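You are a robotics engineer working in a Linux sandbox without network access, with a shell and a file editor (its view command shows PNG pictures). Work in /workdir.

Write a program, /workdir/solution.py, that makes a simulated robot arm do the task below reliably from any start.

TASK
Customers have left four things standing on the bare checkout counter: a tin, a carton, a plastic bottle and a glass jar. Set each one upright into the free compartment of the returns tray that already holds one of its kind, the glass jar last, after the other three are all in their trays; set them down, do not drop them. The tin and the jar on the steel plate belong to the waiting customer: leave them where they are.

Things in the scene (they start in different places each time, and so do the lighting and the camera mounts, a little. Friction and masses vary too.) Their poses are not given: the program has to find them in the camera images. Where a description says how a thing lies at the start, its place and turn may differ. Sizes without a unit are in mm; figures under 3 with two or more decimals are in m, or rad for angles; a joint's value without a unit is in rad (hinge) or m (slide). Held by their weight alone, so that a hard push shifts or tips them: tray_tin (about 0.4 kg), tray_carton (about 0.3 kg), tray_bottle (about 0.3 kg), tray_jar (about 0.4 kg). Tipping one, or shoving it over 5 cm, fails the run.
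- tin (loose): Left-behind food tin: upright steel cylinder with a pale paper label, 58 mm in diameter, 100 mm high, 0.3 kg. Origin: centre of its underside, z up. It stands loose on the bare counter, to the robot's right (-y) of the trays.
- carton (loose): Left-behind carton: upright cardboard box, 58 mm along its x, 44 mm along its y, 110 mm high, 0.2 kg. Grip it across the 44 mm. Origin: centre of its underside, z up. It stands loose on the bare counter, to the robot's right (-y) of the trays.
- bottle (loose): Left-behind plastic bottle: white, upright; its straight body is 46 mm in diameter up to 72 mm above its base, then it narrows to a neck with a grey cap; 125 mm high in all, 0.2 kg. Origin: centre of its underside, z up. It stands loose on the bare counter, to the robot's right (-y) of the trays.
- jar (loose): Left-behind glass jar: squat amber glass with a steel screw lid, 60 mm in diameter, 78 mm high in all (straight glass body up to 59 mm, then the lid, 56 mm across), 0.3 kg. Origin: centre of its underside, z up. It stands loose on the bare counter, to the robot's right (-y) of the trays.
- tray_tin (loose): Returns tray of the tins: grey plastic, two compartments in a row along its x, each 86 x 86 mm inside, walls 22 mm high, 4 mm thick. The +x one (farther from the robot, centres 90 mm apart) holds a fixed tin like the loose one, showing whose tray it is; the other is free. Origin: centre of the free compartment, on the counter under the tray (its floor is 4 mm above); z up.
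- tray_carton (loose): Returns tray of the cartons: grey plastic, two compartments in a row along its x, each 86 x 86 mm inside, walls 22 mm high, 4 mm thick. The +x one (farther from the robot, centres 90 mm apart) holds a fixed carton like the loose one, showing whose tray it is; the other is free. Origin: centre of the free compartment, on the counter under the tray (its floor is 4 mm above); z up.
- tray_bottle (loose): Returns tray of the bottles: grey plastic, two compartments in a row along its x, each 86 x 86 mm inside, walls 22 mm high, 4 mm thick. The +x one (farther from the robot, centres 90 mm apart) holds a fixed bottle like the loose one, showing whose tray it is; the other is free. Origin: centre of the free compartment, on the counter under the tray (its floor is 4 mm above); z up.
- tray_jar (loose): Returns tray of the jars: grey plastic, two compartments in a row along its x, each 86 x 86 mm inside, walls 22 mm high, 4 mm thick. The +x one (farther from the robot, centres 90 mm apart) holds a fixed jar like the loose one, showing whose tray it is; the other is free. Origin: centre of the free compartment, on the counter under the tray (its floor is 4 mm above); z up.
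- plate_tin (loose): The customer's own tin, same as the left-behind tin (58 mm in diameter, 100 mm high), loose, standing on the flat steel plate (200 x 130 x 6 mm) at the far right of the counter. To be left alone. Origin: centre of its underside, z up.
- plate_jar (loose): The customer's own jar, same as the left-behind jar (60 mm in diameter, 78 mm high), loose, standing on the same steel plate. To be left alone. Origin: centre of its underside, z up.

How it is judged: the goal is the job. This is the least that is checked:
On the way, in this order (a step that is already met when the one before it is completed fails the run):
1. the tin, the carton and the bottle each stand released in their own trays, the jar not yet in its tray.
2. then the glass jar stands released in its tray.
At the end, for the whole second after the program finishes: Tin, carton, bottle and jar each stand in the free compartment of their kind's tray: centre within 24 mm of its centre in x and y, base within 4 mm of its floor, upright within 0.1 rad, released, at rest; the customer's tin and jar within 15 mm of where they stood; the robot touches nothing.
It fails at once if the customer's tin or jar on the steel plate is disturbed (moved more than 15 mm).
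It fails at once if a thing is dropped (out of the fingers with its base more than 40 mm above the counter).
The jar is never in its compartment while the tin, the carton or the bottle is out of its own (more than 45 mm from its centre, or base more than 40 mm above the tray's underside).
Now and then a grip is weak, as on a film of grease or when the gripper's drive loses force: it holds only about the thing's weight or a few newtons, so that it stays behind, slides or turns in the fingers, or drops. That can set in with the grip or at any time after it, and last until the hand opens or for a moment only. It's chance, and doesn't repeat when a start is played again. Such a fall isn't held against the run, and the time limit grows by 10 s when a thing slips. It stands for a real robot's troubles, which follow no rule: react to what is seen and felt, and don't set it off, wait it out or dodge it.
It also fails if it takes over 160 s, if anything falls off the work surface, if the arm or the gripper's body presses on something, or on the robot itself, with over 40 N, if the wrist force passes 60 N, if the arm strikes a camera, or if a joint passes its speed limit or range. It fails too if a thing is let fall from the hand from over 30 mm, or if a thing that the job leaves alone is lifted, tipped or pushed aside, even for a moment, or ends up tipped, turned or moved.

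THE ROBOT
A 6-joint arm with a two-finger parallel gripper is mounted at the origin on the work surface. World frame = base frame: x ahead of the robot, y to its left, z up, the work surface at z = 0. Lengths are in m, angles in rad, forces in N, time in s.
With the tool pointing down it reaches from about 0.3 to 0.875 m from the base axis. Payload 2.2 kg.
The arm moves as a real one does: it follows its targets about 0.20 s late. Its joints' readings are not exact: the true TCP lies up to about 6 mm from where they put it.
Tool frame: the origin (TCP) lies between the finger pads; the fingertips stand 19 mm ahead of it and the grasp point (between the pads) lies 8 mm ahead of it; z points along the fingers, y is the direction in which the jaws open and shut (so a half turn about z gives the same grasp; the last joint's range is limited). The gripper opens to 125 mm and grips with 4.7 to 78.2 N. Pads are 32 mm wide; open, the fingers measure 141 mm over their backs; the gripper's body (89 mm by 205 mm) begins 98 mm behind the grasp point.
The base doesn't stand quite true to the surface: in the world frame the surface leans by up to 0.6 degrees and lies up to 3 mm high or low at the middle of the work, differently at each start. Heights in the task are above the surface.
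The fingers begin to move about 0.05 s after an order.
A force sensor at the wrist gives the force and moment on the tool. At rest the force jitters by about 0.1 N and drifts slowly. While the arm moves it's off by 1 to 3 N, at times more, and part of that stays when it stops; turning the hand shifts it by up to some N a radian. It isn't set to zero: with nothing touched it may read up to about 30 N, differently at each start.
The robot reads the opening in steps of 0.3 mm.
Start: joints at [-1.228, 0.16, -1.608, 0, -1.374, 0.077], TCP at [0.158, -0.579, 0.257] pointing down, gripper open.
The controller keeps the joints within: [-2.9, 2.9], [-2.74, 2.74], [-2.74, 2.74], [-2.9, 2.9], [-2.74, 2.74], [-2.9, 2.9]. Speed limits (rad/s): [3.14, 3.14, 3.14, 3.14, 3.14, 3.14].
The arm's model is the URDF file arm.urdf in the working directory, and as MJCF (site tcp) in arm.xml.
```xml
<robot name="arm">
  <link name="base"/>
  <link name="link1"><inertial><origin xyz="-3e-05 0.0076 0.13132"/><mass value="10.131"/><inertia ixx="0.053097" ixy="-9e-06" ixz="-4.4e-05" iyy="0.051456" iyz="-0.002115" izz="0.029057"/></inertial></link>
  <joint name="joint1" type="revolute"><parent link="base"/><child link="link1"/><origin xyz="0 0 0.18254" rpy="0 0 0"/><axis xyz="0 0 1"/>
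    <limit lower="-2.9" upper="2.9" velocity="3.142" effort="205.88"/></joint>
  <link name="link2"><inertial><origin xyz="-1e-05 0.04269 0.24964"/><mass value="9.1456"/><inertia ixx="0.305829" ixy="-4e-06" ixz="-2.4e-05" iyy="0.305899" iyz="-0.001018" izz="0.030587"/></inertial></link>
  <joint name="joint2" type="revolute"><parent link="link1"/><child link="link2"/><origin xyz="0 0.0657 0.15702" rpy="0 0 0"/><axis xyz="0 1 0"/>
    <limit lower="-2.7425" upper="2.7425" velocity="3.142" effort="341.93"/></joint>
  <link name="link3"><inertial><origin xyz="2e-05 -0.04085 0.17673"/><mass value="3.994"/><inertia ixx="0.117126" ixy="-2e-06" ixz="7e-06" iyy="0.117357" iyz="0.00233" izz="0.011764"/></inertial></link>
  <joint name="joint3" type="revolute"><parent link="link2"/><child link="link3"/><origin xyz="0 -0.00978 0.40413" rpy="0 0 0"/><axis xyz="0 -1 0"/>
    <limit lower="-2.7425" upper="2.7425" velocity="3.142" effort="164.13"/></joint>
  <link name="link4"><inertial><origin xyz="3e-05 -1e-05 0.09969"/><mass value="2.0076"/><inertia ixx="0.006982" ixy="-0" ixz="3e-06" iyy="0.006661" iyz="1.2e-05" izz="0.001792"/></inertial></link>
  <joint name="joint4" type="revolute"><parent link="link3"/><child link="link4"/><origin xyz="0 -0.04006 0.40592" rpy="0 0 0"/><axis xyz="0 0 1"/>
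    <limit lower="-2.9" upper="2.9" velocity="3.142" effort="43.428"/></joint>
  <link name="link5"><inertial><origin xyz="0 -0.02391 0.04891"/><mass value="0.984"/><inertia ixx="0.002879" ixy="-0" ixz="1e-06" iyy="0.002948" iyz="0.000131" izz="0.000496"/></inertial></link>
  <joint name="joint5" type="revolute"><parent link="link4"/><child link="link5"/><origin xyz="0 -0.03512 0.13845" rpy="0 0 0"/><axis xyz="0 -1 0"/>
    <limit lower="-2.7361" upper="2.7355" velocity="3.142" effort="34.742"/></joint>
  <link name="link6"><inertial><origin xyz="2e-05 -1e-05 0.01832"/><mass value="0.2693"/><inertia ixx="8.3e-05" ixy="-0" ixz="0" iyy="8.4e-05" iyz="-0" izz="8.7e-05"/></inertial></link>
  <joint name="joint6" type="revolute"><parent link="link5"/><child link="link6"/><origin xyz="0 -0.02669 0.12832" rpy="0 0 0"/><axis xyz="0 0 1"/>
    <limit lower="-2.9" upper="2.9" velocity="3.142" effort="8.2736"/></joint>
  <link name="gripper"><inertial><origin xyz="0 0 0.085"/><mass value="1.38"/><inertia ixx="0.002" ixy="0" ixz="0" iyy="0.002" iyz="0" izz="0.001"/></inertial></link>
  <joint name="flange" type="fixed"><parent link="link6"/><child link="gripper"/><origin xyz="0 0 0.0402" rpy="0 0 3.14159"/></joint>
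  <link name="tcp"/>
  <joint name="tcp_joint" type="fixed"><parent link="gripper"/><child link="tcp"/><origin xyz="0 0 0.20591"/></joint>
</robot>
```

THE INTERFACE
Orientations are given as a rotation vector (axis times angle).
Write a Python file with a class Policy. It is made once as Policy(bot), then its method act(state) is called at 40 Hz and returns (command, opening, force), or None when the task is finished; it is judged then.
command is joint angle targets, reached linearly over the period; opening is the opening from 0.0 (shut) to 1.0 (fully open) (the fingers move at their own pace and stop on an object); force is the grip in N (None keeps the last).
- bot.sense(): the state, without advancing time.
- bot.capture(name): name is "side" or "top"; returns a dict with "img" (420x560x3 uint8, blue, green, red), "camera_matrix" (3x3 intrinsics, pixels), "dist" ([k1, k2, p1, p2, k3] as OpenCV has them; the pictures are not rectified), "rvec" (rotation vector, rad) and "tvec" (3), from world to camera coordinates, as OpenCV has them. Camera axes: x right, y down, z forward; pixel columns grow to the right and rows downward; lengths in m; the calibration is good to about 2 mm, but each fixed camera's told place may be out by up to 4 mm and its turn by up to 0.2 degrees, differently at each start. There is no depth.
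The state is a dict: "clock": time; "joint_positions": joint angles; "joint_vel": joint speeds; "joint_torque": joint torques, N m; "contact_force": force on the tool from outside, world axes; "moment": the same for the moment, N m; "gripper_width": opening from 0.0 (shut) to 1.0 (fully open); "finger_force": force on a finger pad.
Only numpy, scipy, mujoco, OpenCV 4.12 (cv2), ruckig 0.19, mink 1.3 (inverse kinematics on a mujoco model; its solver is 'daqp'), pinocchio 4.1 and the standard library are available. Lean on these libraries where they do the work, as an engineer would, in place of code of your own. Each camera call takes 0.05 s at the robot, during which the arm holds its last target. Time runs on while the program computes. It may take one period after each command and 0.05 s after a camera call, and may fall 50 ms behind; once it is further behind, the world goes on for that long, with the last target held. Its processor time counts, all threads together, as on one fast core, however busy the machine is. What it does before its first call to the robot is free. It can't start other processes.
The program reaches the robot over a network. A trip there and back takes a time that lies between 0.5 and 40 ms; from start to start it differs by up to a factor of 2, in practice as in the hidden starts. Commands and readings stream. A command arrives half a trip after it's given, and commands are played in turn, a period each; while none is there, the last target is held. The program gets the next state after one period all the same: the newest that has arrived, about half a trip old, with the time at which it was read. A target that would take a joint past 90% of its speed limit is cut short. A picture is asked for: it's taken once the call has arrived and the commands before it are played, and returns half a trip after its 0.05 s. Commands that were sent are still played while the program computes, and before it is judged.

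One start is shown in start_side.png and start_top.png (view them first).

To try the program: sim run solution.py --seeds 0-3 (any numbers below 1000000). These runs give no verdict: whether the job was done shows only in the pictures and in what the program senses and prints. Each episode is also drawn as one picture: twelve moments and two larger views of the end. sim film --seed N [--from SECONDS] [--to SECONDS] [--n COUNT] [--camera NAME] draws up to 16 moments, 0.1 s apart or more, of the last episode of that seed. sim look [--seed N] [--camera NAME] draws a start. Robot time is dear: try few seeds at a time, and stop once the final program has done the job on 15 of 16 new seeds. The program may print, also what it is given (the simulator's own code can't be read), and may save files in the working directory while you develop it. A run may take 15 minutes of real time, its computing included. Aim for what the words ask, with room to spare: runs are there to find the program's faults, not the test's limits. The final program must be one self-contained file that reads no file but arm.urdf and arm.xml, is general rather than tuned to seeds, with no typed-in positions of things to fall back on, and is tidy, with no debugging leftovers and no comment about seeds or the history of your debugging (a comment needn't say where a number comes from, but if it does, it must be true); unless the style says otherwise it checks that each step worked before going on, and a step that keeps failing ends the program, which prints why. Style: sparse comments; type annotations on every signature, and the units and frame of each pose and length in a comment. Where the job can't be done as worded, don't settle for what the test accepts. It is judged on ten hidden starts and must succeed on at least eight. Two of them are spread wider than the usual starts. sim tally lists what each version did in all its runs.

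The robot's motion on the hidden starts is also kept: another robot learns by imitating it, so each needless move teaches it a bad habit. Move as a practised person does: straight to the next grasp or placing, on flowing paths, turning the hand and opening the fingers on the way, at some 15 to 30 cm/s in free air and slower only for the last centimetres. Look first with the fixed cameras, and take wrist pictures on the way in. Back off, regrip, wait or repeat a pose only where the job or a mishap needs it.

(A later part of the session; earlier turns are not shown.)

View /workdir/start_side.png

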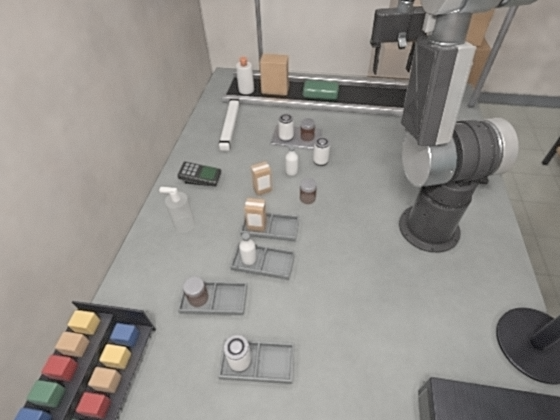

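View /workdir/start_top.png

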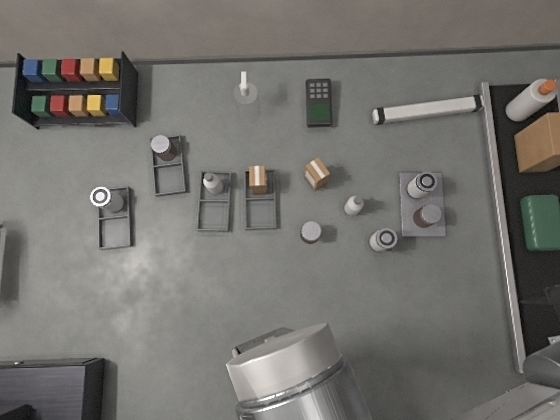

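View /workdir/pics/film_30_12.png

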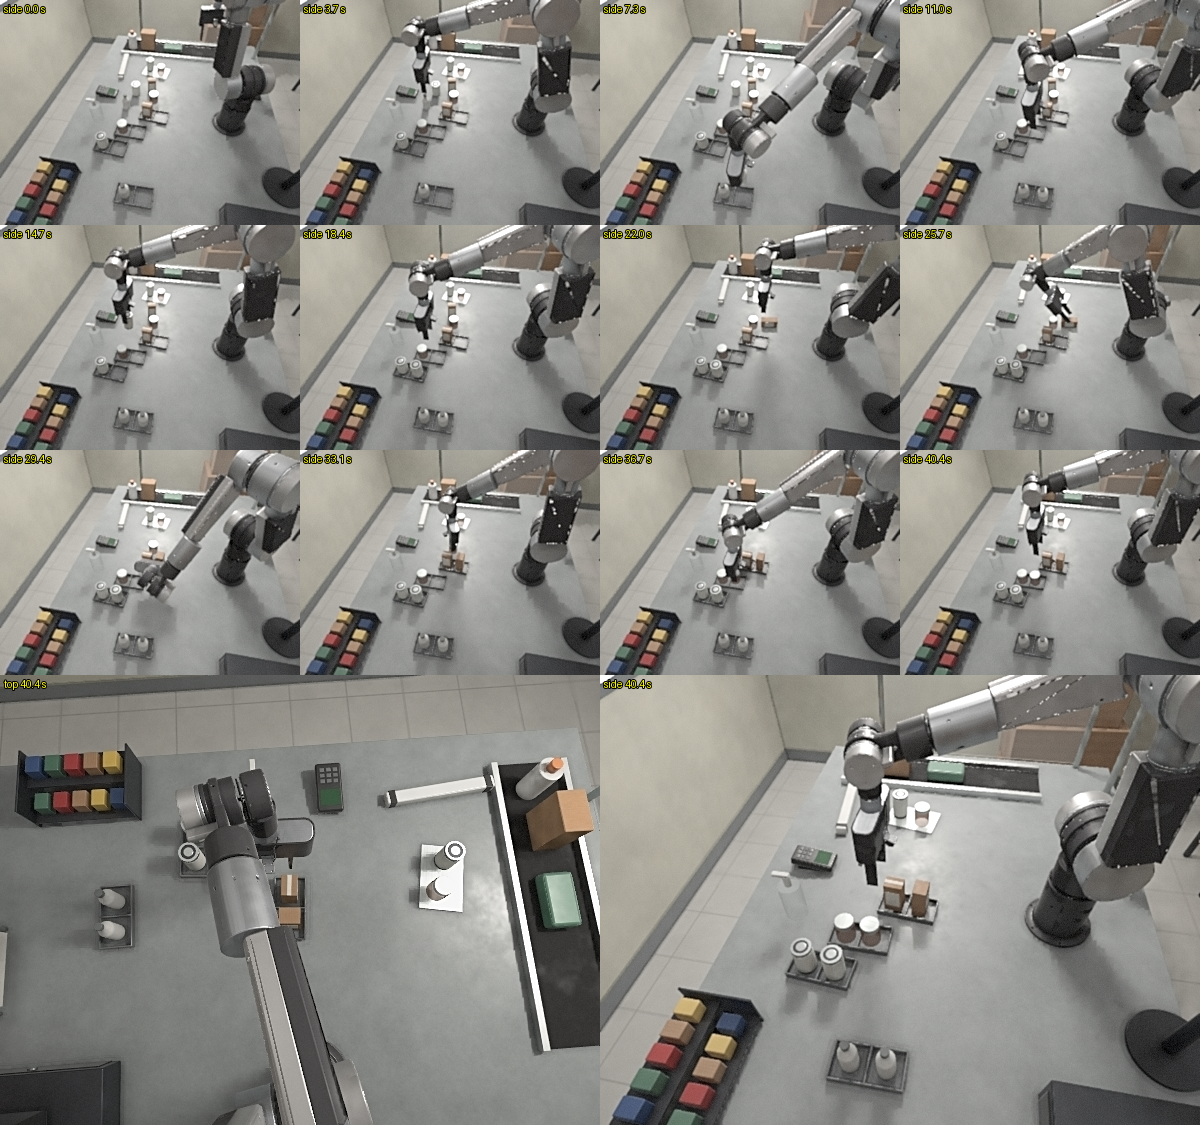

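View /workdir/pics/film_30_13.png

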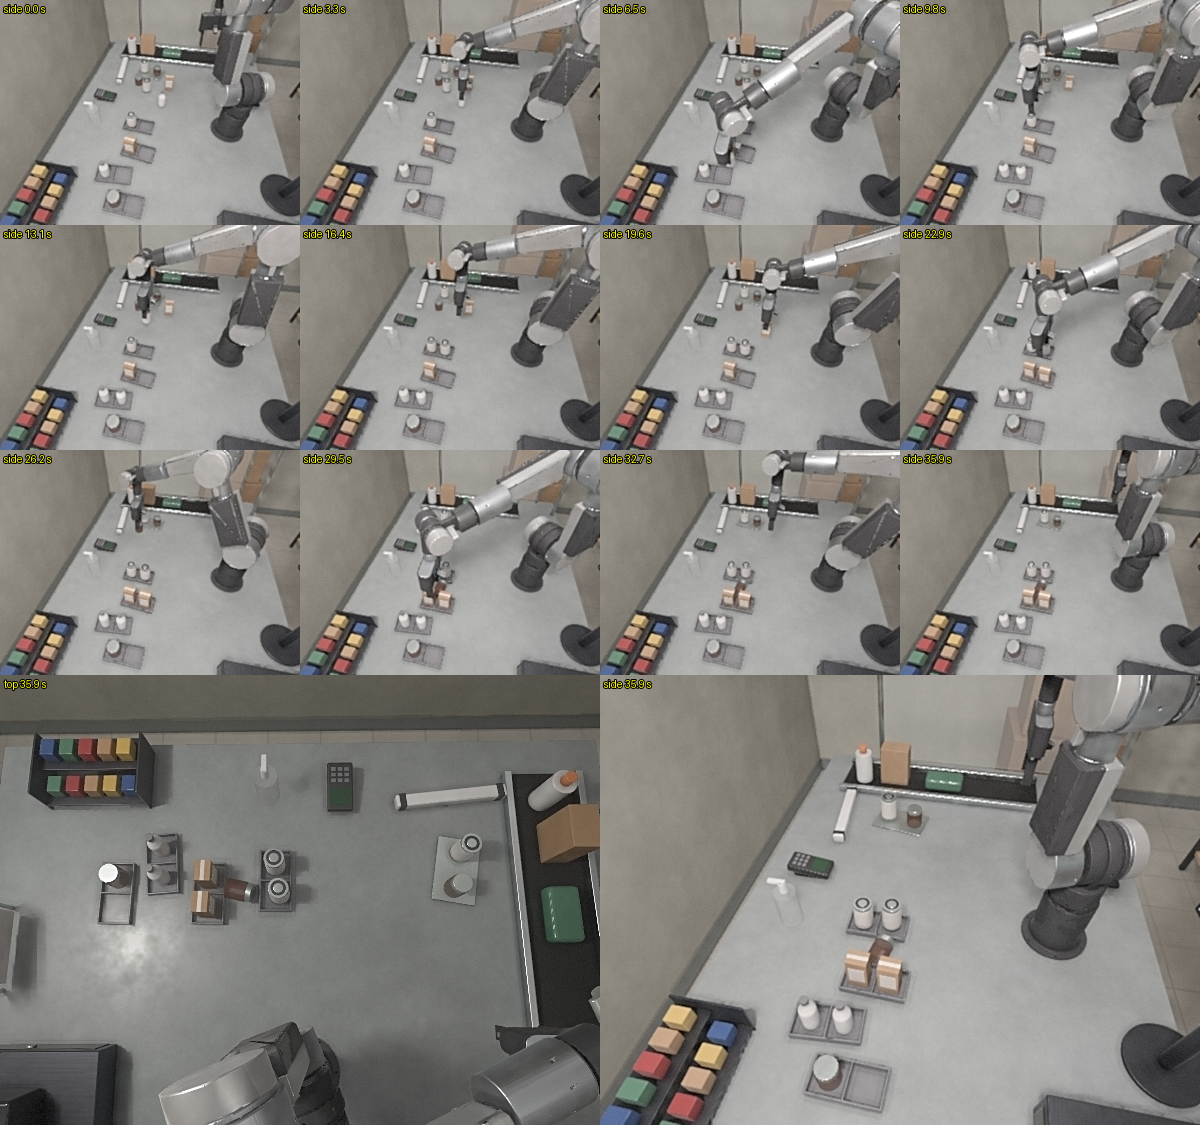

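```bash
cd /workdir; python - <<'E'
import pickle,cv2,numpy as np
o=[]
L,sh=pickle.load(open('/workdir/data/L12.pkl','rb')); print([(x[0],round(x[1],1)) for x in sh])
c=lambda i,x,y:cv2.resize(sh[i][2]['img'][y-50:y+50,x-60:x+60],None,fx=4,fy=4,interpolation=cv2.INTER_CUBIC)
o.append(np.hstack([c(6,320,235),c(7,305,195),c(8,260,210),c(11,270,235)]))
L,sh=pickle.load(open('/workdir/data/L13.pkl','rb')); print([(x[0],round(x[1],1)) for x in sh])
o.append(np.hstack([c(8,220,200),c(9,260,260),c(10,220,200),c(11,260,260)]))
cv2.imwrite('/workdir/pics/z.png',np.vstack(o))
E
python dev/plot.py 12 20 41
```

View /workdir/pics/z.png

View /workdir/pics/plot.png

```text
[('top', 0.1), ('side', 0.1), ('top', 12.9), ('side', 13.0), ('top', 20.1), ('side', 20.2), ('top', 23.8), ('side', 23.9), ('top', 32.5), ('side', 32.6), ('top', 39.0), ('side', 39.1)]
[('top', 0.1), ('side', 0.1), ('top', 11.5), ('side', 11.6), ('top', 17.6), ('side', 17.6), ('top', 25.2), ('side', 25.3), ('top', 30.9), ('side', 30.9), ('top', 34.3), ('side', 34.4)]
```

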